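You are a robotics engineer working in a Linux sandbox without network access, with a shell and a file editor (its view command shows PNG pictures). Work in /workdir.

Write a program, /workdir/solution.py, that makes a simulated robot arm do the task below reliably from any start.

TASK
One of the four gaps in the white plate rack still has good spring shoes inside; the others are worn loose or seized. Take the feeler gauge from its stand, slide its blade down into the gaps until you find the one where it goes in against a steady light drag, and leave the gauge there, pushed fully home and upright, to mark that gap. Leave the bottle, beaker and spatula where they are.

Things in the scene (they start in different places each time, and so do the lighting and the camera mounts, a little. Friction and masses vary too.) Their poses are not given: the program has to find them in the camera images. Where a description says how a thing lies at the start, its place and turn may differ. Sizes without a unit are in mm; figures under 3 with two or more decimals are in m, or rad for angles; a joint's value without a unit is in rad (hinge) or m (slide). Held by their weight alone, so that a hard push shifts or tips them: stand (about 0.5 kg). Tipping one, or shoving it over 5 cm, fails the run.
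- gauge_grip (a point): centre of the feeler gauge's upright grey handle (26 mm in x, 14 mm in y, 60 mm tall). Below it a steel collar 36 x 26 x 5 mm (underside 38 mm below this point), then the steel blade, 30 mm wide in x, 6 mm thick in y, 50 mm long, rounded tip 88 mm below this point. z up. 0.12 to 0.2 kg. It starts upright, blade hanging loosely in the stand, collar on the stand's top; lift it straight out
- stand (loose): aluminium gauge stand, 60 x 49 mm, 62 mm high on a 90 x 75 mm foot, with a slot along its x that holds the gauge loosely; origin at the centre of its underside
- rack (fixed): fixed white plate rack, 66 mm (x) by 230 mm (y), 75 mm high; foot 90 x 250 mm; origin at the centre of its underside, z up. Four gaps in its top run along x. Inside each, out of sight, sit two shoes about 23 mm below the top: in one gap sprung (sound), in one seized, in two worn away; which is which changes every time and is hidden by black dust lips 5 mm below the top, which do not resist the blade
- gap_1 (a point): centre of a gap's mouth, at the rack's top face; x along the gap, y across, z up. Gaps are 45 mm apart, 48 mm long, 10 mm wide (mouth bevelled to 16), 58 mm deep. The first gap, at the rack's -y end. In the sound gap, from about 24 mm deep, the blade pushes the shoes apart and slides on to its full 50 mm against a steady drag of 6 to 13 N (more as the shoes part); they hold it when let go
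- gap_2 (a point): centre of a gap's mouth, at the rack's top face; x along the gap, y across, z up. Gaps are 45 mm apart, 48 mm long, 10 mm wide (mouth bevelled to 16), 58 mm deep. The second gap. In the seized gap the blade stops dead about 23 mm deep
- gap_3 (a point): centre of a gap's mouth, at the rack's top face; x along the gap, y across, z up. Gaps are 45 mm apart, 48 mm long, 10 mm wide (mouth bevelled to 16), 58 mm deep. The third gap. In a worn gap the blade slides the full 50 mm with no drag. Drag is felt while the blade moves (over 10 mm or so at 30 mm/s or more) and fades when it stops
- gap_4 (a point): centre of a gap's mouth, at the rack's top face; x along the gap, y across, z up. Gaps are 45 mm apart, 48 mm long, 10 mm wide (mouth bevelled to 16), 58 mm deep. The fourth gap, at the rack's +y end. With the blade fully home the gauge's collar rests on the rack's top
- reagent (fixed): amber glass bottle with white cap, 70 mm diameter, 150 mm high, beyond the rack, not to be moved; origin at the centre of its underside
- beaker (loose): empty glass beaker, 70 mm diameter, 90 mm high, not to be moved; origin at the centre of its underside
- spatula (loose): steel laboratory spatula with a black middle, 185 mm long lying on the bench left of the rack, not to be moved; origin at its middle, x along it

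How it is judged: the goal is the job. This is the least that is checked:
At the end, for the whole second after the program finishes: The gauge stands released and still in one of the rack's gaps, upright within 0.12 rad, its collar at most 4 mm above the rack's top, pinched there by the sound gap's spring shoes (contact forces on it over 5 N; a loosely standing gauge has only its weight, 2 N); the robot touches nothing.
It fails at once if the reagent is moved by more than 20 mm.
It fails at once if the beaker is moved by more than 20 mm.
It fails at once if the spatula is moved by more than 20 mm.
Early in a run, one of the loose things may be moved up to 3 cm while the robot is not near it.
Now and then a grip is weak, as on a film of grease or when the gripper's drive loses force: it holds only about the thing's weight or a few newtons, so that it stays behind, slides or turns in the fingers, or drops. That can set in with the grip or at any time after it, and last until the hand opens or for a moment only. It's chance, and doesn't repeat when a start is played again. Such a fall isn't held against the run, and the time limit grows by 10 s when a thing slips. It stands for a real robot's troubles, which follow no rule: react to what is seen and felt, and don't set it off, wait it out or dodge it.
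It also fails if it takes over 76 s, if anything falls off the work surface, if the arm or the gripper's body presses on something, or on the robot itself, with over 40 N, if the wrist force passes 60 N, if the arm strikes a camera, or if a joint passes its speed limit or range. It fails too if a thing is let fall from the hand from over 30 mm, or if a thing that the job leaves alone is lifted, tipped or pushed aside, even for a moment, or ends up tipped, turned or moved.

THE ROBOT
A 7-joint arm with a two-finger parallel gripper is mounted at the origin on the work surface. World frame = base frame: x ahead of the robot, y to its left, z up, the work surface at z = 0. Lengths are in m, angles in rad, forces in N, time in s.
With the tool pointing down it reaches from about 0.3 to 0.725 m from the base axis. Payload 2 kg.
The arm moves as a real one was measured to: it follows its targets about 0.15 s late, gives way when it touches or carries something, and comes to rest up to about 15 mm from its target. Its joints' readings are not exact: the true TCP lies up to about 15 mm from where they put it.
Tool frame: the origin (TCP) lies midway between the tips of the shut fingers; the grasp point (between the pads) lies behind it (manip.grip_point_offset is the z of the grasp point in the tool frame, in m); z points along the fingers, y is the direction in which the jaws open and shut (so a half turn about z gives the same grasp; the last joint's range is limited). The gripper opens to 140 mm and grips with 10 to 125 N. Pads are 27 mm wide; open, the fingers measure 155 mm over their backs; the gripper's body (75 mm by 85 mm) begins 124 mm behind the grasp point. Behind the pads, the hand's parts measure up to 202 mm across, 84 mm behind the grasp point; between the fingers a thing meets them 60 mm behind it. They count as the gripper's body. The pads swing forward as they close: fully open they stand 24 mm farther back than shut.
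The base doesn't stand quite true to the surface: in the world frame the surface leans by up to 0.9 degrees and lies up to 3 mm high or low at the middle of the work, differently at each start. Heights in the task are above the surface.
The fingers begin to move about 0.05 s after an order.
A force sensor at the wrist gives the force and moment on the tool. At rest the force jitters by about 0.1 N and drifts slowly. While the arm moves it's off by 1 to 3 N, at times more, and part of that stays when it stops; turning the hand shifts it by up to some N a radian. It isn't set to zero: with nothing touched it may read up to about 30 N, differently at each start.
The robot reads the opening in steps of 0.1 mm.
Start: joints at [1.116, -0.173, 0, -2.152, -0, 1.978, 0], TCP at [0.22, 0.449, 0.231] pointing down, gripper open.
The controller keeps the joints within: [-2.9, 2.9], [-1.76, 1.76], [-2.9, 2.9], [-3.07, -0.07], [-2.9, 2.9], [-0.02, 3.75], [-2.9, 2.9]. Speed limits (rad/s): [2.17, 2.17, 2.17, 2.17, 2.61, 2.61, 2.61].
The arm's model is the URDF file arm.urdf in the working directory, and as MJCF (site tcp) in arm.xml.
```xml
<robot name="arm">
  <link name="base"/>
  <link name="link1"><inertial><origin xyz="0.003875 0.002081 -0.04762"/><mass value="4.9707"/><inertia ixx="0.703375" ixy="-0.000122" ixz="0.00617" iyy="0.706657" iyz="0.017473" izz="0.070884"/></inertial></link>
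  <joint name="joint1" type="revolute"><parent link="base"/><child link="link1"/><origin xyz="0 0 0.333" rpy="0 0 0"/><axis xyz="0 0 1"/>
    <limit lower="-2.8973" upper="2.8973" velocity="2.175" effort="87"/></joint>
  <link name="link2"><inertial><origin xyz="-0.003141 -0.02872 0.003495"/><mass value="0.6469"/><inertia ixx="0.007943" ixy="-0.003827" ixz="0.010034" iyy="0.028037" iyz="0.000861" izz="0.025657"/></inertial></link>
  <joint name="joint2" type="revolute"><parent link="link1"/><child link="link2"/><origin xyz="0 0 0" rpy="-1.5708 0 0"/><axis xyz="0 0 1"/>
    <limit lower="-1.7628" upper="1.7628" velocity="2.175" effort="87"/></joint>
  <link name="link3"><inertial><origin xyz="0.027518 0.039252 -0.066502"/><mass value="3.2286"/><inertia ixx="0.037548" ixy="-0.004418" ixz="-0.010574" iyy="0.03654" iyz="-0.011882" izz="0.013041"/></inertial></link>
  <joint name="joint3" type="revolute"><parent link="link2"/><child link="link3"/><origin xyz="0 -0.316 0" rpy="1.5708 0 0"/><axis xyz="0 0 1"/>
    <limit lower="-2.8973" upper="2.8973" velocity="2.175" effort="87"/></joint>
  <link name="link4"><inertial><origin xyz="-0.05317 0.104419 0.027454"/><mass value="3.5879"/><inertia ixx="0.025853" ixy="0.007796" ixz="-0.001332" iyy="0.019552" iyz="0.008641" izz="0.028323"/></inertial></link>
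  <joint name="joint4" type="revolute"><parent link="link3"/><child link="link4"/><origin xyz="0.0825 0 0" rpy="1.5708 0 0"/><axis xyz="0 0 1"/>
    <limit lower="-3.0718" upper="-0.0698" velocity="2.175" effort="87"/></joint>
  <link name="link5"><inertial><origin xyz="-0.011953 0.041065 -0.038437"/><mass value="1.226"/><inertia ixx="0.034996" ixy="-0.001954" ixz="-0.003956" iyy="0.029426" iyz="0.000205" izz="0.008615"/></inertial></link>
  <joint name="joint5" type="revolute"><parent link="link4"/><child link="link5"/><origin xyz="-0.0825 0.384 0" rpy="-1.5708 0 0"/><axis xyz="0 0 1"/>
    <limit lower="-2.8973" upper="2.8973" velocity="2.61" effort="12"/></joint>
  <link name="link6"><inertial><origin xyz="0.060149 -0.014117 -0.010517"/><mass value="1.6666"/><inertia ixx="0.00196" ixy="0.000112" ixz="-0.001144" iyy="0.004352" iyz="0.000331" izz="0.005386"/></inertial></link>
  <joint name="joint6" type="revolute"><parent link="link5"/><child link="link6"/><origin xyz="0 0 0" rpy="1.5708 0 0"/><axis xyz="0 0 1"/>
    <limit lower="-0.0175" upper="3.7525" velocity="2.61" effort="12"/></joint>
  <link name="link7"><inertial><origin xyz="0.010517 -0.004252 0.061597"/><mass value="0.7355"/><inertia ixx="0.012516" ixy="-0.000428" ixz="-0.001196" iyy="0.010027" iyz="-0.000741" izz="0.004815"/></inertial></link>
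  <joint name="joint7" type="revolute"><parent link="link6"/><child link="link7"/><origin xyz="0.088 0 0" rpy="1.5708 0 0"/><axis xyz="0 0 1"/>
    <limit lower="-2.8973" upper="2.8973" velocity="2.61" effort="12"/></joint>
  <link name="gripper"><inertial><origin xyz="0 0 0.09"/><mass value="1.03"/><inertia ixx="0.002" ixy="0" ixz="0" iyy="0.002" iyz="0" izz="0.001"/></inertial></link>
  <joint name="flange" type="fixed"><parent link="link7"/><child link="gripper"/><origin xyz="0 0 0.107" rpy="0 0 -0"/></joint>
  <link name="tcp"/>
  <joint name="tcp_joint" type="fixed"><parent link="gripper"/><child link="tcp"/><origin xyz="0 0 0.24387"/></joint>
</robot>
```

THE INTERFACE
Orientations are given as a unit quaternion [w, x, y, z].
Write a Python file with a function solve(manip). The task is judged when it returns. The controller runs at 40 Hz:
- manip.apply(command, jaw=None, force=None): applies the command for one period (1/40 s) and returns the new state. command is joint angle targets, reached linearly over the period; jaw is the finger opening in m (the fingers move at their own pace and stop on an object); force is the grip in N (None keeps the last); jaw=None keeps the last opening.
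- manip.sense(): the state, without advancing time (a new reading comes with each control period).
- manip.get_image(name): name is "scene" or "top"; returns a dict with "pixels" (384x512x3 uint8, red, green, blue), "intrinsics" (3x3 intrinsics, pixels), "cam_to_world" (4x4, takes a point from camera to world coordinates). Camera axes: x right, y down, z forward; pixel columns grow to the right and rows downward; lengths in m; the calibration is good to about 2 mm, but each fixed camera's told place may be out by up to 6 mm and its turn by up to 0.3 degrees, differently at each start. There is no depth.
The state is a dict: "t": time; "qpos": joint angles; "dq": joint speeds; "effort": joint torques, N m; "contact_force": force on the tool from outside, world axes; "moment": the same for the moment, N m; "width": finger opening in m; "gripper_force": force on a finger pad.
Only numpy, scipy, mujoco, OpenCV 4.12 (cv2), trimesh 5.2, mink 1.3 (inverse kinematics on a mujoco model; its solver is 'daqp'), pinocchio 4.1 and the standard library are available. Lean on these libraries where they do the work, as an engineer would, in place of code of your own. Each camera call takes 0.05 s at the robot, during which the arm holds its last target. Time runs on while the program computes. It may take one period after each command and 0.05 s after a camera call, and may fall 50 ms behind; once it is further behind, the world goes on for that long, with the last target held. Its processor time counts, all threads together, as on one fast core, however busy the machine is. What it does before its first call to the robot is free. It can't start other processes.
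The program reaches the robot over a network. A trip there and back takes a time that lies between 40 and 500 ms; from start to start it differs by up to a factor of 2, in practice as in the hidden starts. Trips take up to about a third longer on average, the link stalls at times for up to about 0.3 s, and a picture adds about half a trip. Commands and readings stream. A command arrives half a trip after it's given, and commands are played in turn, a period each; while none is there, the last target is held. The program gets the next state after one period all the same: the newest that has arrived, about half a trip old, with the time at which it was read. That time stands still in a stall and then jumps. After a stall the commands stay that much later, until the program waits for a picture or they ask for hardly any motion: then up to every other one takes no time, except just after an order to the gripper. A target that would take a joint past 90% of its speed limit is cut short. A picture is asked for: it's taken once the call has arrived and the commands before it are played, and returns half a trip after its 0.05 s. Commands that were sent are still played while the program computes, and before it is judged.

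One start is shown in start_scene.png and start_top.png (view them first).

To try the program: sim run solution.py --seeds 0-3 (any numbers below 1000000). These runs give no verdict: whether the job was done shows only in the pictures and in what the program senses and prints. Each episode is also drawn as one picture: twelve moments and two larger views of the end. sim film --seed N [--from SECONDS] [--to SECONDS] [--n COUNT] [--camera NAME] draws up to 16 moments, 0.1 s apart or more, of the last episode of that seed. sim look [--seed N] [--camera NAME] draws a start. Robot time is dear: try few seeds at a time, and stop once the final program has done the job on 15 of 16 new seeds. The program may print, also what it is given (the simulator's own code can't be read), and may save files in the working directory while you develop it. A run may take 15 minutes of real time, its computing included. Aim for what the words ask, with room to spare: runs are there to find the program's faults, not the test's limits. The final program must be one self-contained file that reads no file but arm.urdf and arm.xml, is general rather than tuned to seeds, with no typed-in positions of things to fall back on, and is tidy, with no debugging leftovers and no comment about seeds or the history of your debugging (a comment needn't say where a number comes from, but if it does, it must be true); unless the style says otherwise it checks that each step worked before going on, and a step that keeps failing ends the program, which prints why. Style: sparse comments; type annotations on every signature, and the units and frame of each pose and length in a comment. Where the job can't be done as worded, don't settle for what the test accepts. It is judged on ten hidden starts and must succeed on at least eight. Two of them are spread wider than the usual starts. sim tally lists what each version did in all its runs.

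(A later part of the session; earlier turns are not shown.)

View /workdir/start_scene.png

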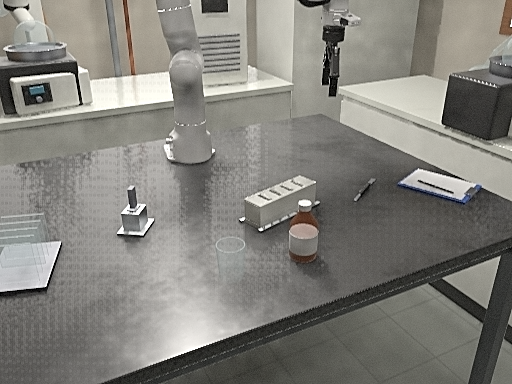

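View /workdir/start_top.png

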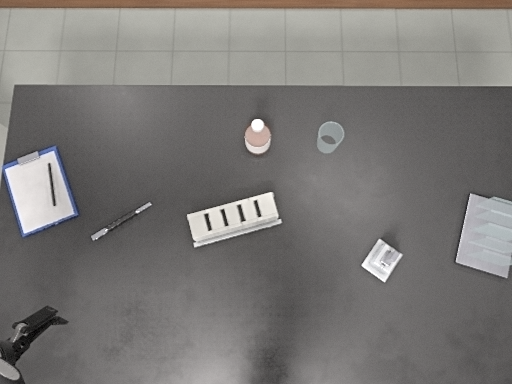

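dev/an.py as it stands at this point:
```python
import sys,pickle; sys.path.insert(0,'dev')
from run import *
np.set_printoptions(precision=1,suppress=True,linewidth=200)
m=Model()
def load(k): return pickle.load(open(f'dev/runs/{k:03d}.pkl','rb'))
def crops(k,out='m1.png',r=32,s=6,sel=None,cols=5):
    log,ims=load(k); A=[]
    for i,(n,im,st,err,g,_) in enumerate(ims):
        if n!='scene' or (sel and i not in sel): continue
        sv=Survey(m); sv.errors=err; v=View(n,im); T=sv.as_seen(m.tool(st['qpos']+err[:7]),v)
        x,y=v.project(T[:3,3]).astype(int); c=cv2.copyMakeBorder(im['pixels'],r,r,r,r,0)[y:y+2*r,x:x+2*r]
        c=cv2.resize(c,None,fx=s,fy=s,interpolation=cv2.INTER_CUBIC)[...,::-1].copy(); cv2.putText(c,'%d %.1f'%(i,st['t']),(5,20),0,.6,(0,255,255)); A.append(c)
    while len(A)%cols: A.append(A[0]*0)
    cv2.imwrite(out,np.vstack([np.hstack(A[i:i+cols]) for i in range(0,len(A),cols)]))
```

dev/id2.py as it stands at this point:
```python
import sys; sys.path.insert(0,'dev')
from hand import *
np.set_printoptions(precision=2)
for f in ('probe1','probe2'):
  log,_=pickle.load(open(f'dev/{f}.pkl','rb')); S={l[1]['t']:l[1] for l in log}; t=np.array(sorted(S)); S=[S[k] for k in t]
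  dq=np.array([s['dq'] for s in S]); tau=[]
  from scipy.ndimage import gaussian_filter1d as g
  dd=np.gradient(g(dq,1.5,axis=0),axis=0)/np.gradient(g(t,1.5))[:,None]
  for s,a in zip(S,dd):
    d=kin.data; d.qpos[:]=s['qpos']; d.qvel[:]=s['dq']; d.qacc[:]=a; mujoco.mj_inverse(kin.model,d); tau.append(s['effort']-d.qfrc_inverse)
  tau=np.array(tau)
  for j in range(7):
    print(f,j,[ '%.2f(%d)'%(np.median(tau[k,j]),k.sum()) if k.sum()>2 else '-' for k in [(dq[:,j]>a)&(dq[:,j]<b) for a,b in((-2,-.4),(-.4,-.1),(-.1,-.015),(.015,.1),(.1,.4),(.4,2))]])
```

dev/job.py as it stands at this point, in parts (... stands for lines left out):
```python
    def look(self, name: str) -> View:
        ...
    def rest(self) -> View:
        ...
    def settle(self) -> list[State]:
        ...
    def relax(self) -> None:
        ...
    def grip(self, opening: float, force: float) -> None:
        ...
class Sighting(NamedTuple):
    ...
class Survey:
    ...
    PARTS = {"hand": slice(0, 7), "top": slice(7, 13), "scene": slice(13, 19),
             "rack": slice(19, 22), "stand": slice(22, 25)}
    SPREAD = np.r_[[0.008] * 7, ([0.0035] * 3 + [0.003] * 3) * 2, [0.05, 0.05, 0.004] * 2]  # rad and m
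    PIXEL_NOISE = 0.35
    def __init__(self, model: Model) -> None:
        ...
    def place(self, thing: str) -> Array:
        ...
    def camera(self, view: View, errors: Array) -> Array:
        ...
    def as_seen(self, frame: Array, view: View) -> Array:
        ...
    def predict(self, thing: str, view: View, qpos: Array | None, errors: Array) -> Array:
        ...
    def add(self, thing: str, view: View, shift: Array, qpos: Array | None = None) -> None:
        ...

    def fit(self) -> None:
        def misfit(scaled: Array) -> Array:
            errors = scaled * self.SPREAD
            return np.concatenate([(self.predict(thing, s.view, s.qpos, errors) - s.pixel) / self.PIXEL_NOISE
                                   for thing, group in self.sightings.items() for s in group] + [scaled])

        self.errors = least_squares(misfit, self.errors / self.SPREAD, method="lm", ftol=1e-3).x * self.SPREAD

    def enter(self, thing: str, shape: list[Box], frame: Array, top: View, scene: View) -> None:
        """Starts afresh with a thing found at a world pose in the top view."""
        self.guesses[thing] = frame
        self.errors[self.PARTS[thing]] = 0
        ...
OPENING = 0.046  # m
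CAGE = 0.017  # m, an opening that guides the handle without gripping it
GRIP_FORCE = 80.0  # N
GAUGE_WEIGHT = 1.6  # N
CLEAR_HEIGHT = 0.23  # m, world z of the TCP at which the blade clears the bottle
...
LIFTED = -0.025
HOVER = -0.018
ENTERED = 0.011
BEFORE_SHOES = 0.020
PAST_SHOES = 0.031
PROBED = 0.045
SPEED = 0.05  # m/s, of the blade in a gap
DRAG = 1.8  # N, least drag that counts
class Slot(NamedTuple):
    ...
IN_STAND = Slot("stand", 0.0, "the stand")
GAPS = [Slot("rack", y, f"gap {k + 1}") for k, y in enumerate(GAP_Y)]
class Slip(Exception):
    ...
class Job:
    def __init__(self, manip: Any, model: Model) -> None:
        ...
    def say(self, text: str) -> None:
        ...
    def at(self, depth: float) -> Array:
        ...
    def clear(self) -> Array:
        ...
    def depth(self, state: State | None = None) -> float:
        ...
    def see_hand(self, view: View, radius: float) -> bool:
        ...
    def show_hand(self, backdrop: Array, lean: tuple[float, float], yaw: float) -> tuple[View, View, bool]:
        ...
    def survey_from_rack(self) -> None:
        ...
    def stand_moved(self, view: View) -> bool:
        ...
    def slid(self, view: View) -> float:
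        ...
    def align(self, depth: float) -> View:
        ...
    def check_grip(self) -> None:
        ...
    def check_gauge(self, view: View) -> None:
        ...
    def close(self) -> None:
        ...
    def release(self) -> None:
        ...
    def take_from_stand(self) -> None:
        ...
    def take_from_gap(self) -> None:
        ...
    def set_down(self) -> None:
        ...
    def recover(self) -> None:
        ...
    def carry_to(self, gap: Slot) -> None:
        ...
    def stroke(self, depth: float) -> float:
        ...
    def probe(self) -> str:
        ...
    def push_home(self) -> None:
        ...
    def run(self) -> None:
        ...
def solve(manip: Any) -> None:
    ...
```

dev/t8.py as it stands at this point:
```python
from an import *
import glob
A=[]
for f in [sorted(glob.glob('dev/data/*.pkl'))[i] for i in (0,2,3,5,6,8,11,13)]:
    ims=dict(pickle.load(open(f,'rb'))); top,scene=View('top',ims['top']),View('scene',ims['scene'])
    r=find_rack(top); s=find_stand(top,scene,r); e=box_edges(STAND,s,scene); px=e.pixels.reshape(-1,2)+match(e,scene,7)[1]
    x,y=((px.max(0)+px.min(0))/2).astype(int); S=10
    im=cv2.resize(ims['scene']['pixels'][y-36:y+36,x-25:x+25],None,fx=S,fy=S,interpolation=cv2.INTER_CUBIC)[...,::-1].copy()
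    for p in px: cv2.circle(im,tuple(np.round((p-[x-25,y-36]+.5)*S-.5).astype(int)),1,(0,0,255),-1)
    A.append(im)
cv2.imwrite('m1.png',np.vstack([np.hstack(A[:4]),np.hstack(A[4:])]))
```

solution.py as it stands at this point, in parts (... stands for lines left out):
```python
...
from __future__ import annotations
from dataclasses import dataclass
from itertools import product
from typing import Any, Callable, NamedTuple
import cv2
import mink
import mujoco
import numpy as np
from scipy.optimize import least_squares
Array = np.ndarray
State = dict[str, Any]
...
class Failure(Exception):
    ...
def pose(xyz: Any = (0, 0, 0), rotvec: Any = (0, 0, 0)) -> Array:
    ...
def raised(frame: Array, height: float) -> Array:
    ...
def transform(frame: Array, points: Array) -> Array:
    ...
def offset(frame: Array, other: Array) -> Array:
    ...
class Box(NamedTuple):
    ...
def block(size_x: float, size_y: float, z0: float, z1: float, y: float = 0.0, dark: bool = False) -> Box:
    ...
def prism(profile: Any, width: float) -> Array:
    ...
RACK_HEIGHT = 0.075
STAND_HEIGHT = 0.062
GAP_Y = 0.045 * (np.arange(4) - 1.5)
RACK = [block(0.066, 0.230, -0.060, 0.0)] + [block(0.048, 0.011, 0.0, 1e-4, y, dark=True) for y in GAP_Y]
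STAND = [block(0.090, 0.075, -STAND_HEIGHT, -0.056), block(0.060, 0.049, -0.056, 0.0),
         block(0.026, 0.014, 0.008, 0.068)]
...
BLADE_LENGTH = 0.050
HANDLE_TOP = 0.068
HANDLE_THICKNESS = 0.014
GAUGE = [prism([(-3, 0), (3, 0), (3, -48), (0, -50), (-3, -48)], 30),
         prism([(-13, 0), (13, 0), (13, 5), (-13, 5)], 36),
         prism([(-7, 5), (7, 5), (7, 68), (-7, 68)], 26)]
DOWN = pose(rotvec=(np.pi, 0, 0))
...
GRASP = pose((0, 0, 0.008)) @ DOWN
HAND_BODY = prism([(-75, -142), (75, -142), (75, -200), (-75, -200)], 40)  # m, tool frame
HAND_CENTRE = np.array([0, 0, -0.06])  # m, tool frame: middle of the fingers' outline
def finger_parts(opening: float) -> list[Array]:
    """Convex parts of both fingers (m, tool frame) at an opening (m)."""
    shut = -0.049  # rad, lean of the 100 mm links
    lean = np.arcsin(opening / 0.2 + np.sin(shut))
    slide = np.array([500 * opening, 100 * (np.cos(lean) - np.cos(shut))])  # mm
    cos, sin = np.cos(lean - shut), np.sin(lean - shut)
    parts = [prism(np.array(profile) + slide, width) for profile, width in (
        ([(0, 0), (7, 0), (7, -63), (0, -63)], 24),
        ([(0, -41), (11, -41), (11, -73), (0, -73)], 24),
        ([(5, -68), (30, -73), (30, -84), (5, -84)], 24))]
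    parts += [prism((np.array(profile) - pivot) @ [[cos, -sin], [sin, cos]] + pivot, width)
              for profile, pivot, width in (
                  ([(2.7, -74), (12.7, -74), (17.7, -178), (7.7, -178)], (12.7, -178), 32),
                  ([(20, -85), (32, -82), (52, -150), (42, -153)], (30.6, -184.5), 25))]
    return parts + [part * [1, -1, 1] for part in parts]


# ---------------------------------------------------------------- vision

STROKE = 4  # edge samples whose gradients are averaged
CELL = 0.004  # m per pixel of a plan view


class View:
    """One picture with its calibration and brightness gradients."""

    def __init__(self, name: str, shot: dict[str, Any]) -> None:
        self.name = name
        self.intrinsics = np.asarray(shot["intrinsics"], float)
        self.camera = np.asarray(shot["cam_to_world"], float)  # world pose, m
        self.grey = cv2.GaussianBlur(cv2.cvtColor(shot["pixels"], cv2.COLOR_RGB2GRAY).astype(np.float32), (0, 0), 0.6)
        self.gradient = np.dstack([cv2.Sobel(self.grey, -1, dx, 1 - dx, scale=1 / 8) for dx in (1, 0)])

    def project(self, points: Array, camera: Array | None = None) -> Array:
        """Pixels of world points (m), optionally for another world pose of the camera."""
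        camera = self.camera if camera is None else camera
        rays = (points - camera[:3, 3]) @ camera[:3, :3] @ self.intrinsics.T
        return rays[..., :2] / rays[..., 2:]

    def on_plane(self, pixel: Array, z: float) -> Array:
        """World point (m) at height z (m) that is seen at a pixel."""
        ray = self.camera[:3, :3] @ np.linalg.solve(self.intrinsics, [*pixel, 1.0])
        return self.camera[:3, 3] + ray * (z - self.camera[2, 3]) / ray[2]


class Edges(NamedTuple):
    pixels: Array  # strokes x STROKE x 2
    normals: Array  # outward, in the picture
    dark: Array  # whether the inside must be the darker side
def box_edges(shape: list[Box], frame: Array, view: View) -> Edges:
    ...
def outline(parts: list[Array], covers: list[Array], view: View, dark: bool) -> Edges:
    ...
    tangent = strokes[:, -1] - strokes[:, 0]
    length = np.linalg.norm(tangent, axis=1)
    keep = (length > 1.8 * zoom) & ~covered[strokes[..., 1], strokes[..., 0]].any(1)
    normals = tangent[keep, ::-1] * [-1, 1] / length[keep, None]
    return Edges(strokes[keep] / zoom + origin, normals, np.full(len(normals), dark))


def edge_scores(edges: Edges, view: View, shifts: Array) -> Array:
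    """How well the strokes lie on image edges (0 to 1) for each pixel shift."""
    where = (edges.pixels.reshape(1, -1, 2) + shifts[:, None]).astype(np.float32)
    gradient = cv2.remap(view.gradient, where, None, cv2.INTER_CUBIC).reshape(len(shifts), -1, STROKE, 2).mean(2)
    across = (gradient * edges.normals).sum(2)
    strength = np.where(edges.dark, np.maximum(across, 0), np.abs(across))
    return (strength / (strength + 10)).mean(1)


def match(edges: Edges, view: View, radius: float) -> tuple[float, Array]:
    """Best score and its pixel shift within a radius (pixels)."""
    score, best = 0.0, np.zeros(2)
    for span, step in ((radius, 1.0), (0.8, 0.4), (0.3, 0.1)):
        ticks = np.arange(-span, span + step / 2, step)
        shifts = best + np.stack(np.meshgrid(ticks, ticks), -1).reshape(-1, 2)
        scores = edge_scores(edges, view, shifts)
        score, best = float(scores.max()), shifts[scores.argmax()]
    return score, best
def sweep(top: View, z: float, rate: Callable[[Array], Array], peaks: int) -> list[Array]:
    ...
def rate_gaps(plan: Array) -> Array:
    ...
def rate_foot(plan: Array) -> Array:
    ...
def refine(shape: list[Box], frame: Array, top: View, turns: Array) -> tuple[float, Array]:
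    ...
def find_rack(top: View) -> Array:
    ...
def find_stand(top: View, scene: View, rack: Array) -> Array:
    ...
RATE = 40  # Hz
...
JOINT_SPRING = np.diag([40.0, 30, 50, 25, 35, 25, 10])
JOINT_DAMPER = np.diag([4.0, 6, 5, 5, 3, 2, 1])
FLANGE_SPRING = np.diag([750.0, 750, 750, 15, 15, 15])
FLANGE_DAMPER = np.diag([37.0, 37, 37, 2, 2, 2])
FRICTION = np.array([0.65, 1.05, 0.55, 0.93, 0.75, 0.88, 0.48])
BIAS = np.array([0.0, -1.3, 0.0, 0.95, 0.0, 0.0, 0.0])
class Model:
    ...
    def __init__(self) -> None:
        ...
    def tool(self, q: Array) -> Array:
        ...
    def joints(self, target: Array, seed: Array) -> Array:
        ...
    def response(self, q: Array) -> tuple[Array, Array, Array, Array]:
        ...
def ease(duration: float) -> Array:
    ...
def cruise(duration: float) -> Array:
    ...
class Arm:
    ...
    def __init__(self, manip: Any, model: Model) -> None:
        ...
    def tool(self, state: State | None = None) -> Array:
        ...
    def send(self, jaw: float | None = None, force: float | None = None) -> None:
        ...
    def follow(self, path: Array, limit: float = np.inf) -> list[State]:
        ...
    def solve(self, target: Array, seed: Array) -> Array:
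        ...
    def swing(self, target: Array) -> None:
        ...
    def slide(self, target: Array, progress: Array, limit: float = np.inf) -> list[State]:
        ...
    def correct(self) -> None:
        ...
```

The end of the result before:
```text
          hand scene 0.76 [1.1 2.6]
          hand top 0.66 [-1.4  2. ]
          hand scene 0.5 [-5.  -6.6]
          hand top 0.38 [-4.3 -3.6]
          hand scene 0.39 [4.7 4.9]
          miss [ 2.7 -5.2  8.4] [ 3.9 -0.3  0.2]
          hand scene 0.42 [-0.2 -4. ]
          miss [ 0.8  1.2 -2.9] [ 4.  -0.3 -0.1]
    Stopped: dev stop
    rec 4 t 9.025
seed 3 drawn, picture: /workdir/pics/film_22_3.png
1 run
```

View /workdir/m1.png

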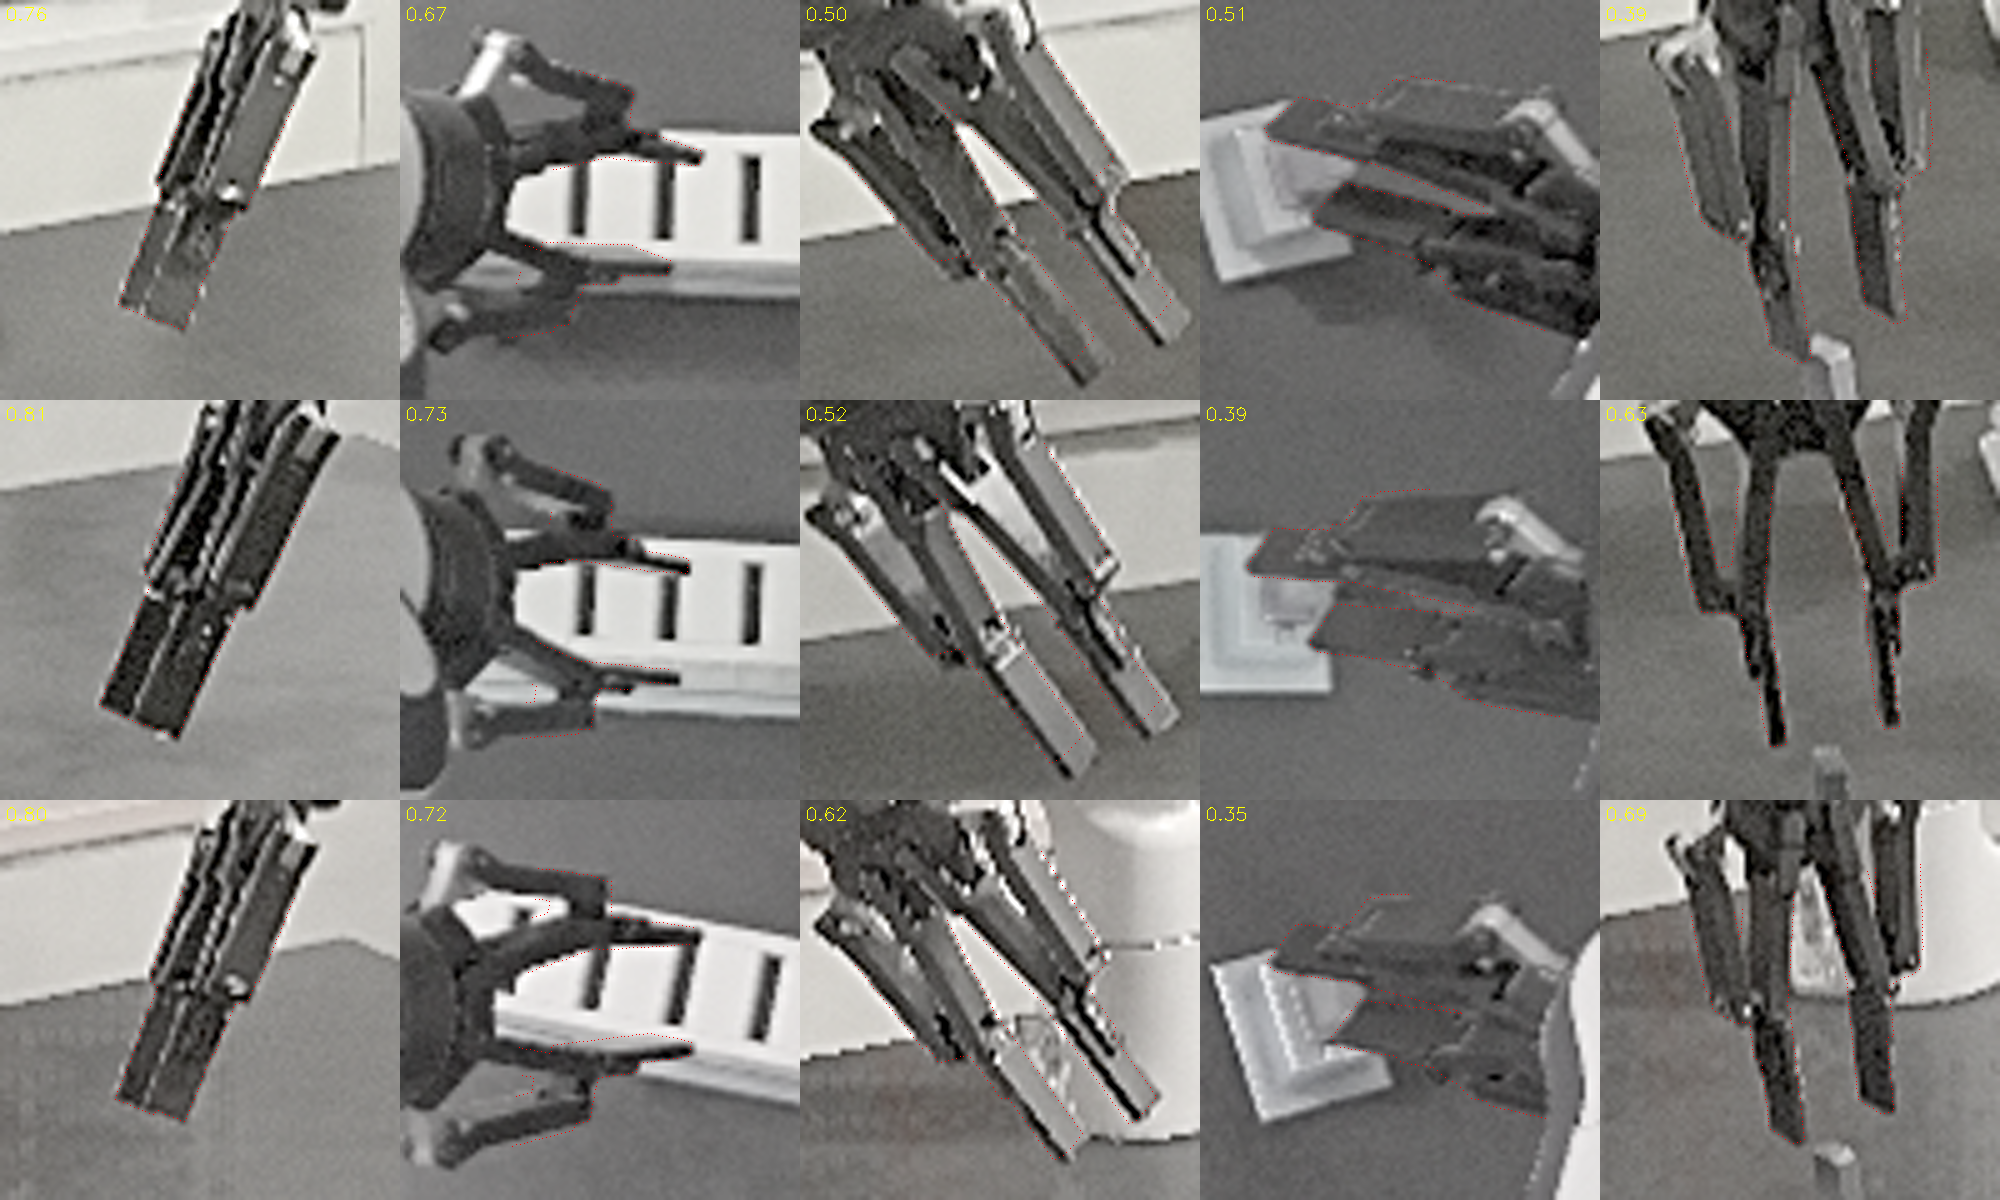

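```bash
cd /workdir; cat > dev/t10.py <<'E'
from an import *
import run as R, glob
def dataset():
    D=[]
    for f in sorted(glob.glob('dev/runs/*.pkl')):
        log,ims=pickle.load(open(f,'rb')); bg={n:View(n,im) for n,im,*_ in ims[:2]}; V=[]
        for n,im,st,err,g,_ in ims[2:16]:
            T=m.tool(st['qpos']+err[:7])
            if T[2,3]>.135: V.append((View(n,im),st,bg[n]))
        D.append(V)
    for f in ('probe1','probe2'):
        _,I=pickle.load(open(f'dev/{f}.pkl','rb')); bg=dict(top=View('top',I[0][1]),scene=View('scene',I[0][2])); V=[]
        for k,(t,a,b,s) in enumerate(I):
            if k: V.append((View('scene',b),s,bg['scene']))
            if f=='probe2' and 0<k<7: V.append((View('top',a),s,bg['top']))
        D.append(V)
    return D
def edges_for(v,st,err,parts=None):
    sv=Survey(m); sv.errors=err; T=sv.as_seen(m.tool(st['qpos']+err[:7]),v); cov=[transform(T,HAND_BODY)]
    if st['gripper_force']>5 and st['width']>.01: cov+=[transform(T@np.linalg.inv(GRASP),p) for p in GAUGE[:2]]
    return outline([transform(T,p) for p in (parts or finger_parts)(st['width'])],cov,v,True)
def scorer(sat=10,neg=0,ori=0,bgs=0,bal=0):
    def f(e,v,sh,bg):
        w=(e.pixels.reshape(1,-1,2)+sh[:,None]).astype(np.float32)
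        S=lambda v: cv2.remap(v.gradient,w,None,cv2.INTER_CUBIC).reshape(len(sh),-1,STROKE,2).mean(2)
        g=S(v); a=(g*e.normals).sum(2); s=np.maximum(a,-neg*a)
        if bgs: s=np.minimum(s,np.abs(((g-S(bg))*e.normals).sum(2)))
        if ori: s=np.maximum(s-ori*np.abs((g*e.normals[:,::-1]*[1,-1]).sum(2)),0)
        wt=np.ones(len(e.normals))
        if bal: wt=((e.normals@e.normals.T)**8).mean(1)**-bal
        return (s/(s+sat))@wt/wt.sum()
    return f
def mt(f,e,v,bg,r):
    best=np.zeros(2); second=0
    for span,step in ((r,1.),(.8,.4),(.3,.1)):
        t=np.arange(-span,span+step/2,step); sh=best+np.stack(np.meshgrid(t,t),-1).reshape(-1,2); sc=f(e,v,sh,bg); best=sh[sc.argmax()]
        if step==1 and r>3: second=sc[np.linalg.norm(sh-best,axis=1)>2.5].max()/sc.max()
    return sc.max(),best,second
def evaluate(D,f,parts=None,verbose=False):
    res=[];sec=[];errs=[]
    for V in D:
        sv=Survey(m); info=[]
        for v,st,bg in V:
            sc,d,s2=mt(f,edges_for(v,st,np.zeros(25),parts),v,bg,12); sv.add('hand',v,d,st['qpos']); sec.append(s2); info.append((sc,s2))
        fn=lambda u:np.concatenate([(sv.predict('hand',s.view,s.qpos,u*sv.SPREAD)-s.pixel)/.35 for s in sv.sightings['hand']]+[u])
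        o=least_squares(fn,np.zeros(25),loss='soft_l1',f_scale=2); r=np.linalg.norm(o.fun[:-25].reshape(-1,2),axis=1)*.35; res+=list(r); errs.append(o.x*sv.SPREAD)
        if verbose: print(' '.join('%s%.2f/%.2f/%.1f'%(v[0].name[0],*i,x) for v,i,x in zip(V,info,r)))
    res=np.array(res); return 'n %d med %.2f rms %.2f >1:%d >2:%d second mean %.2f max %.2f'%(len(res),np.median(res),np.sqrt((res**2).mean()),(res>1).sum(),(res>2).sum(),np.mean(sec),np.max(sec)),errs
if __name__=='__main__':
    D=dataset()
    for kw in [{},dict(neg=1),dict(neg=.5),dict(neg=.5,ori=1),dict(neg=.5,ori=1,bgs=1),dict(neg=.5,ori=1,bgs=1,bal=.5),dict(neg=.5,ori=1,bgs=1,bal=.5,sat=4),dict(neg=1,ori=1,bgs=1,bal=.5,sat=4),dict(neg=.5,ori=1,bal=.5,sat=4),dict(neg=.5,ori=.5,bgs=1,bal=1,sat=4),dict(neg=.2,ori=1,bgs=1,bal=.5,sat=4)]:
        print(kw,evaluate(D,scorer(**kw))[0],flush=True)
E
python dev/t10.py
```

```text
{} n 68 med 0.29 rms 0.68 >1:3 >2:2 second mean 0.89 max 1.00
{'neg': 1} n 68 med 0.30 rms 2.63 >1:2 >2:1 second mean 0.91 max 0.99
{'neg': 0.5} n 68 med 0.26 rms 0.38 >1:2 >2:0 second mean 0.90 max 0.98
{'neg': 0.5, 'ori': 1} n 68 med 0.26 rms 0.44 >1:2 >2:0 second mean 0.86 max 0.99
{'neg': 0.5, 'ori': 1, 'bgs': 1} n 68 med 0.27 rms 0.44 >1:2 >2:0 second mean 0.86 max 0.99
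{'neg': 0.5, 'ori': 1, 'bgs': 1, 'bal': 0.5} n 68 med 0.23 rms 0.37 >1:1 >2:0 second mean 0.75 max 0.90
{'neg': 0.5, 'ori': 1, 'bgs': 1, 'bal': 0.5, 'sat': 4} n 68 med 0.27 rms 0.42 >1:1 >2:0 second mean 0.76 max 0.90
{'neg': 1, 'ori': 1, 'bgs': 1, 'bal': 0.5, 'sat': 4} n 68 med 0.29 rms 0.46 >1:3 >2:0 second mean 0.78 max 0.92
{'neg': 0.5, 'ori': 1, 'bal': 0.5, 'sat': 4} n 68 med 0.27 rms 0.44 >1:1 >2:0 second mean 0.77 max 0.90
{'neg': 0.5, 'ori': 0.5, 'bgs': 1, 'bal': 1, 'sat': 4} n 68 med 0.22 rms 0.36 >1:1 >2:0 second mean 0.67 max 0.84
{'neg': 0.2, 'ori': 1, 'bgs': 1, 'bal': 0.5, 'sat': 4} n 68 med 0.29 rms 0.40 >1:1 >2:0 second mean 0.75 max 0.89
```

```bash
cd /workdir; cat > dev/t11.py <<'E'
from t10 import *
D=dataset(); f=scorer(neg=.5,ori=.5,bal=1,sat=7)
P=dict(t1=7,l1=41,t2=11,wf=24,wf2=24,sy=30,sz0=73,sz1=84,s5=68,ws=24,i0=2.7,i1=12.7,i2=17.7,i3=7.7,wi=32,o0=20,o1=32,o2=52,o3=42,wo=25,oz=82,gap=0,k=500,shut=-49,sw=100)
def mk(P):
    g=type('g',(),P)
    def parts(w):
        shut=g.shut/1e3; lean=np.arcsin(w/.2+np.sin(shut)); slide=np.array([g.k*w,100*(np.cos(lean)-np.cos(shut))]); a=(lean-shut)*g.sw/100; c,s=np.cos(a),np.sin(a)
        p=[prism(np.array(pr)+slide,wd) for pr,wd in (([(g.gap,0),(g.t1,0),(g.t1,-63),(g.gap,-63)],g.wf),([(g.gap,-g.l1),(g.t2,-g.l1),(g.t2,-73),(g.gap,-73)],g.wf2),([(5,-g.s5),(g.sy,-g.sz0),(g.sy,-g.sz1),(5,-g.sz1)],g.ws))]
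        p+=[prism((np.array(pr)-pv)@[[c,-s],[s,c]]+pv,wd) for pr,pv,wd in (([(g.i0,-74),(g.i1,-74),(g.i2,-178),(g.i3,-178)],(12.7,-178),g.wi),([(g.o0,-g.oz-3),(g.o1,-g.oz),(g.o2,-150),(g.o3,-153)],(30.6,-184.5),g.wo))]
        return p+[q*[1,-1,1] for q in p]
    return parts
txt,errs=evaluate(D,f,mk(P)); print(txt)
def tot(P):
    pa=mk(P); o=[]
    for V,e in zip(D,errs):
        for v,st,bg in V:
            E=edges_for(v,st,e,pa); t=np.arange(-.6,.7,.3); o.append(f(E,v,np.stack(np.meshgrid(t,t),-1).reshape(-1,2),bg).max())
    return np.mean(o)
best=tot(P); print(best)
mult=dict(k=10,shut=15,sw=4)
for step in (2,1,1,.5):
    for k in P:
        for sg in (1,-1):
            for _ in range(3):
                Q=dict(P); Q[k]+=sg*step*mult.get(k,1); v=tot(Q)
                if v>best+7e-4: best,P=v,Q
                else: break
    txt,errs=evaluate(D,f,mk(P)); best=tot(P); print(best,P,txt,flush=True)
evaluate(D,f,mk(P),True)
E
time python dev/t11.py
```

```text
n 68 med 0.23 rms 0.35 >1:1 >2:0 second mean 0.65 max 0.84
0.7275170601061975
0.7330898860752553 {'t1': 7, 'l1': 37, 't2': 11, 'wf': 24, 'wf2': 24, 'sy': 30, 'sz0': 73, 'sz1': 84, 's5': 68, 'ws': 22, 'i0': 2.7, 'i1': 12.7, 'i2': 17.7, 'i3': 7.7, 'wi': 32, 'o0': 20, 'o1': 30, 'o2': 52, 'o3': 42, 'wo': 25, 'oz': 82, 'gap': 0, 'k': 500, 'shut': -49, 'sw': 100} n 68 med 0.23 rms 0.33 >1:0 >2:0 second mean 0.64 max 0.87
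0.7361572147727878 {'t1': 7, 'l1': 37, 't2': 11, 'wf': 25, 'wf2': 24, 'sy': 30, 'sz0': 74, 'sz1': 83, 's5': 68, 'ws': 22, 'i0': 2.7, 'i1': 12.7, 'i2': 17.7, 'i3': 7.7, 'wi': 32, 'o0': 19, 'o1': 30, 'o2': 52, 'o3': 42, 'wo': 25, 'oz': 82, 'gap': 0, 'k': 500, 'shut': -49, 'sw': 100} n 68 med 0.23 rms 0.30 >1:0 >2:0 second mean 0.64 max 0.82
0.7396379429661104 {'t1': 7, 'l1': 37, 't2': 11, 'wf': 26, 'wf2': 23, 'sy': 30, 'sz0': 74, 'sz1': 83, 's5': 68, 'ws': 21, 'i0': 2.7, 'i1': 12.7, 'i2': 17.7, 'i3': 7.7, 'wi': 31, 'o0': 19, 'o1': 30, 'o2': 52, 'o3': 42, 'wo': 25, 'oz': 82, 'gap': 0, 'k': 500, 'shut': -49, 'sw': 100} n 68 med 0.22 rms 0.32 >1:1 >2:0 second mean 0.63 max 0.83
0.7403540736363825 {'t1': 7, 'l1': 37, 't2': 11.5, 'wf': 26, 'wf2': 23, 'sy': 30, 'sz0': 74, 'sz1': 83, 's5': 68, 'ws': 21, 'i0': 2.2, 'i1': 12.7, 'i2': 17.7, 'i3': 7.7, 'wi': 31, 'o0': 19, 'o1': 30, 'o2': 52, 'o3': 42, 'wo': 25, 'oz': 82.5, 'gap': 0, 'k': 500, 'shut': -49, 'sw': 100} n 68 med 0.24 rms 0.32 >1:1 >2:0 second mean 0.63 max 0.81
s0.78/0.56/0.2 t0.74/0.56/0.2 s0.66/0.66/0.7 t0.45/0.76/0.2 s0.75/0.60/0.5 s0.74/0.68/0.2 s0.70/0.67/0.3 s0.74/0.66/0.2
s0.80/0.56/0.1 t0.65/0.60/0.2 s0.83/0.53/0.1 t0.80/0.76/0.1 s0.85/0.63/0.3 s0.84/0.66/0.1 s0.73/0.58/0.1 s0.73/0.61/0.3 s0.75/0.58/0.1 s0.74/0.54/0.1
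s0.84/0.60/0.4 t0.63/0.76/0.2 s0.86/0.57/0.2 t0.72/0.56/0.2 s0.81/0.64/0.4 s0.76/0.79/1.1 s0.79/0.67/0.1 s0.79/0.66/0.3 s0.80/0.63/0.2 s0.82/0.56/0.3
s0.83/0.64/0.3 t0.72/0.68/0.2 s0.61/0.72/0.3 t0.52/0.60/0.2 s0.69/0.53/0.4 s0.67/0.53/0.1 s0.81/0.57/0.2 s0.81/0.60/0.2 s0.80/0.62/0.3 s0.80/0.70/0.1 s0.81/0.59/0.6 s0.79/0.66/0.2 s0.82/0.58/0.6
s0.76/0.71/0.1 t0.62/0.63/0.3 s0.51/0.81/0.7 t0.56/0.73/0.3 s0.51/0.66/0.5 s0.52/0.65/0.1
s0.82/0.67/0.5 s0.66/0.54/0.3 s0.62/0.59/0.3 s0.67/0.60/0.2 s0.63/0.69/0.2 s0.80/0.53/0.2
s0.88/0.56/0.2 t0.75/0.64/0.2 s0.85/0.68/0.3 t0.78/0.65/0.3 s0.85/0.62/0.2 t0.64/0.57/0.3 s0.78/0.71/0.0 t0.43/0.60/0.5 s0.72/0.59/0.1 t0.59/0.70/0.3 s0.80/0.65/0.1 t0.46/0.70/0.5 s0.84/0.53/0.1 s0.83/0.61/0.3 s0.87/0.57/0.5

real	0m30.958s
user	0m31.132s
sys	0m0.128s
```

```bash
cd /workdir; python - <<'E'
s=open('dev/base.py').read()
s=s.replace('''        ([(0, 0), (7, 0), (7, -63), (0, -63)], 24),
        ([(0, -41), (11, -41), (11, -73), (0, -73)], 24),
        ([(5, -68), (30, -73), (30, -84), (5, -84)], 24))]''','''        ([(0, 0), (7, 0), (7, -63), (0, -63)], 26),
        ([(0, -37), (11, -37), (11, -73), (0, -73)], 23),
        ([(5, -68), (30, -74), (30, -83), (5, -83)], 21))]''').replace("(12.7, -178), 32)","(12.7, -178), 31)").replace("[(20, -85), (32, -82),","[(19, -85), (30, -82),")
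a=s.index("def edge_scores"); b=s.index("def match")
s=s[:a]+'''def edge_scores(edges: Edges, view: View, shifts: Array) -> Array:
    """How well the strokes lie on image edges (0 to 1) for each pixel shift."""
    where = (edges.pixels.reshape(1, -1, 2) + shifts[:, None]).astype(np.float32)
    gradient = cv2.remap(view.gradient, where, None, cv2.INTER_CUBIC).reshape(len(shifts), -1, STROKE, 2).mean(2)
    across = (gradient * edges.normals).sum(2)
    along = (gradient * edges.normals[:, ::-1] * [1, -1]).sum(2)
    strength = (np.maximum(across, -np.where(edges.dark, 0.5, 1) * across) - 0.5 * np.abs(along)).clip(0)
    # Rare directions weigh more, or long shapes would slide along themselves.
    weights = 1 / ((edges.normals @ edges.normals.T) ** 8).sum(1)
    return strength / (strength + 7) @ weights / weights.sum()


'''+s[b:]
s=s.replace("# whether the inside must be the darker side","# whether the inside is usually the darker side")
open('dev/base.py','w').write(s)
j=open('dev/job.py').read()
j=j.replace('''        self.errors = least_squares(misfit, self.errors / self.SPREAD, method="lm", ftol=1e-3).x * self.SPREAD''','''        best = least_squares(misfit, self.errors / self.SPREAD, loss="soft_l1", f_scale=2, ftol=1e-3)
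        self.errors = best.x * self.SPREAD''')
open('dev/job.py','w').write(j)
E
cat dev/base.py dev/job.py dev/wrap.py > dev/run.py
cat > dev/t12.py <<'E'
from an import *
import glob,sys
np.set_printoptions(precision=2)
if len(sys.argv)==1:
 for f in sorted(glob.glob('dev/data/*.pkl')):
    ims=dict(pickle.load(open(f,'rb'))); top,scene=View('top',ims['top']),View('scene',ims['scene'])
    r=find_rack(top); s=find_stand(top,scene,r)
    print(r[:2,3]*1e3,round(np.arctan2(r[1,0],r[0,0]),3),s[:2,3]*1e3,round(np.arctan2(s[1,0],s[0,0]),2),*['%.2f %s'%match(box_edges(sh,F,v),v,9) for sh,F in ((RACK,r),(STAND,s)) for v in (top,scene)])
for f in sorted(glob.glob('dev/runs/*.pkl'))[int(sys.argv[1]) if len(sys.argv)>1 else 0:]:
    log,ims=pickle.load(open(f,'rb'))
    for i,(n,im,st,err,g,_) in enumerate(ims):
        T=m.tool(st['qpos']+err[:7])
        if st['gripper_force']<5 or T[2,3]<.138: continue
        v=View(n,im); sv=Survey(m); sv.errors=err; G=sv.as_seen(T@np.linalg.inv(GRASP),v)
        e=outline([transform(G,p) for p in GAUGE],[transform(raised(G,.004),GAUGE[2])],v,False)
        ss=np.arange(-.004,.056,.001); d=v.project(G[:3,3]-ss[:,None]*[0,0,1])-v.project(G[:3,3])
        sc=np.max([edge_scores(e,v,d+[k,0]) for k in (-1,-.5,0,.5,1)],0)
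        print(f[-7:-4],i,'%.1f'%st['t'],'best',round(ss[sc.argmax()]*1e3),'near %.2f far %.2f at %d'%(sc[ss<.005].max(),sc[ss>.007].max(),1e3*ss[ss>.007][sc[ss>.007].argmax()]))
E
python dev/t12.py
```

```text
[625.27 176.76] 0.312 [ 498.69 -151.65] 0.05 0.84 [0. 0.] 0.68 [-2.3  2.9] 0.67 [0. 0.] 0.74 [-2.3  2.6]
[470.23 108.85] -0.343 [ 617.36 -312.06] -0.01 0.81 [0. 0.] 0.75 [-1.1 -5.3] 0.60 [0. 0.] 0.67 [-1.4 -3.4]
[484.91  14.77] 0.053 [ 567.77 -372.92] 0.32 0.85 [0. 0.] 0.80 [0.6 2.2] 0.68 [0. 0.] 0.68 [0.9 2.2]
[681.74  32.38] -0.302 [ 436.01 -356.43] 0.17 0.82 [0. 0.] 0.79 [ 0.4 -2.2] 0.65 [0. 0.] 0.81 [-0.6 -2.7]
[681.97   2.93] -0.158 [ 544.67 -355.38] -0.09 0.84 [0. 0.] 0.72 [-0.6  0.6] 0.59 [0. 0.] 0.70 [-1.8  3.1]
[521.72 128.58] -0.294 [ 515.56 -230.14] 0.24 0.84 [0. 0.] 0.79 [-0.4 -1.3] 0.67 [0. 0.] 0.61 [-0.7  0.8]
[563.14 202.78] -0.182 [ 571.94 -394.1 ] 0.03 0.79 [0. 0.] 0.79 [ 1.5 -2.2] 0.67 [0. 0.] 0.65 [1.1 0.2]
[619.21 -22.49] 0.194 [ 521.03 -291.73] 0.37 0.83 [0. 0.] 0.70 [-1.9 -1.7] 0.71 [0. 0.] 0.59 [-1.6 -0.8]
[617.36  21.39] -0.088 [ 556.63 -368.13] -0.25 0.79 [0. 0.] 0.69 [0.6 0.1] 0.68 [0. 0.] 0.86 [0.7 0.1]
[523.67  71.47] 0.198 [ 487.13 -223.21] -0.35 0.77 [0. 0.] 0.74 [1.  2.8] 0.68 [0. 0.] 0.73 [2.3 2.4]
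[629.56 -74.8 ] -0.244 [ 462.15 -205.06] -0.29 0.80 [0. 0.] 0.75 [ 2.3 -0.3] 0.64 [0. 0.] 0.79 [2.4 0.3]
[423.58 175.28] -0.324 [ 545.59 -298.41] -0.34 0.79 [0. 0.] 0.85 [-0.3  1.5] 0.69 [0. 0.] 0.84 [-1.9  2.2]
[604.01 215.56] -0.158 [ 587.41 -194.08] 0.84 0.82 [0. 0.] 0.74 [-2.   0.2] 0.64 [0. 0.] 0.67 [-1.9  0.7]
[539.41 221.  ] -0.217 [ 574.65 -174.71] 0.59 0.79 [0. 0.] 0.81 [0.  3.5] 0.68 [0. 0.] 0.66 [-0.6  3.2]
000 9 11.9 best -4 near 0.59 far 0.37 at 28
000 10 15.4 best -4 near 0.65 far 0.50 at 32
000 13 21.1 best -2 near 0.63 far 0.49 at 20
000 16 26.8 best -4 near 0.52 far 0.45 at 40
000 19 32.7 best -4 near 0.70 far 0.49 at 36
001 8 11.0 best -3 near 0.84 far 0.45 at 45
001 9 14.5 best -2 near 0.58 far 0.52 at 36
001 10 17.7 best -4 near 0.59 far 0.52 at 38
001 11 18.9 best 37 near 0.49 far 0.50 at 37
002 8 11.3 best -4 near 0.71 far 0.54 at 13
002 9 14.4 best 0 near 0.66 far 0.52 at 8
002 10 19.3 best 1 near 0.60 far 0.51 at 10
002 11 20.6 best -1 near 0.81 far 0.54 at 28
003 8 11.6 best 44 near 0.55 far 0.55 at 44
003 9 14.8 best -1 near 0.72 far 0.57 at 34
003 10 19.7 best -4 near 0.70 far 0.61 at 29
003 11 20.9 best -4 near 0.73 far 0.57 at 33
003 12 24.5 best 0 near 0.77 far 0.57 at 33
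003 13 25.7 best 0 near 0.68 far 0.50 at 34
003 14 30.5 best 0 near 0.70 far 0.52 at 8
003 15 31.7 best 1 near 0.65 far 0.50 at 9
```

```bash
cd /workdir; python - <<'E'
s=open('dev/base.py').read()
a=s.index("def edge_scores"); b=s.index("def match")
s=s[:a]+'''def edge_scores(edges: Edges, view: View, shifts: Array, before: View | None = None) -> Array:
    """How well the strokes lie on image edges (0 to 1) for each pixel shift; those there before don't count."""
    where = (edges.pixels.reshape(1, -1, 2) + shifts[:, None]).astype(np.float32)

    def sample(picture: View) -> Array:
        return cv2.remap(picture.gradient, where, None, cv2.INTER_CUBIC).reshape(len(shifts), -1, STROKE, 2).mean(2)

    gradient = sample(view)
    across = (gradient * edges.normals).sum(2)
    along = (gradient * edges.normals[:, ::-1] * [1, -1]).sum(2)
    strength = (np.maximum(across, -np.where(edges.dark, 0.5, 1) * across) - 0.5 * np.abs(along)).clip(0)
    if before is not None:
        strength = (strength - np.maximum(np.sign(across) * (sample(before) * edges.normals).sum(2), 0)).clip(0)
    # Rare directions weigh more, or long shapes would slide along themselves.
    weights = 1 / ((edges.normals @ edges.normals.T) ** 8).sum(1)
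    return strength / (strength + 7) @ weights / weights.sum()


'''+s[b:]
open('dev/base.py','w').write(s)
t=open('dev/t12.py').read()
t=t.replace("d+[k,0])","d+[k,0],View('scene',ims[1][1]))").replace("-.004,.056","-.007,.056")
open('dev/t12.py','w').write(t)
E
cat dev/base.py dev/job.py dev/wrap.py > dev/run.py; python dev/t12.py 0; cd /workdir; python -c "
import sys; sys.path.insert(0,'dev')
from an import *
crops(1,'a.png',sel=[7,8,9,10,11,13]); crops(3,'b.png',sel=[7,8,9,10,11]);crops(2,'c.png',sel=[7,8,9,10,11])
cv2.imwrite('m1.png',np.vstack([cv2.imread(f) for f in ('a.png','b.png','c.png')]))"
```

View /workdir/m1.png

```text
000 9 11.9 best -5 near 0.57 far 0.26 at 19
000 10 15.4 best -4 near 0.49 far 0.31 at 18
000 13 21.1 best -2 near 0.59 far 0.29 at 17
000 16 26.8 best -7 near 0.52 far 0.23 at 46
000 19 32.7 best -4 near 0.68 far 0.30 at 34
001 8 11.0 best -3 near 0.73 far 0.24 at 45
001 9 14.5 best -2 near 0.56 far 0.18 at 8
001 10 17.7 best -5 near 0.58 far 0.19 at 10
001 11 18.9 best -2 near 0.43 far 0.19 at 21
002 8 11.3 best -4 near 0.68 far 0.48 at 11
002 9 14.4 best 0 near 0.66 far 0.40 at 8
002 10 19.3 best 1 near 0.60 far 0.36 at 8
002 11 20.6 best -1 near 0.80 far 0.35 at 8
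003 8 11.6 best -5 near 0.45 far 0.32 at 44
003 9 14.8 best -1 near 0.70 far 0.30 at 8
003 10 19.7 best -6 near 0.71 far 0.24 at 8
003 11 20.9 best -6 near 0.76 far 0.28 at 8
003 12 24.5 best 0 near 0.76 far 0.27 at 8
003 13 25.7 best 0 near 0.67 far 0.33 at 9
003 14 30.5 best 0 near 0.69 far 0.39 at 10
003 15 31.7 best 1 near 0.65 far 0.39 at 9
```

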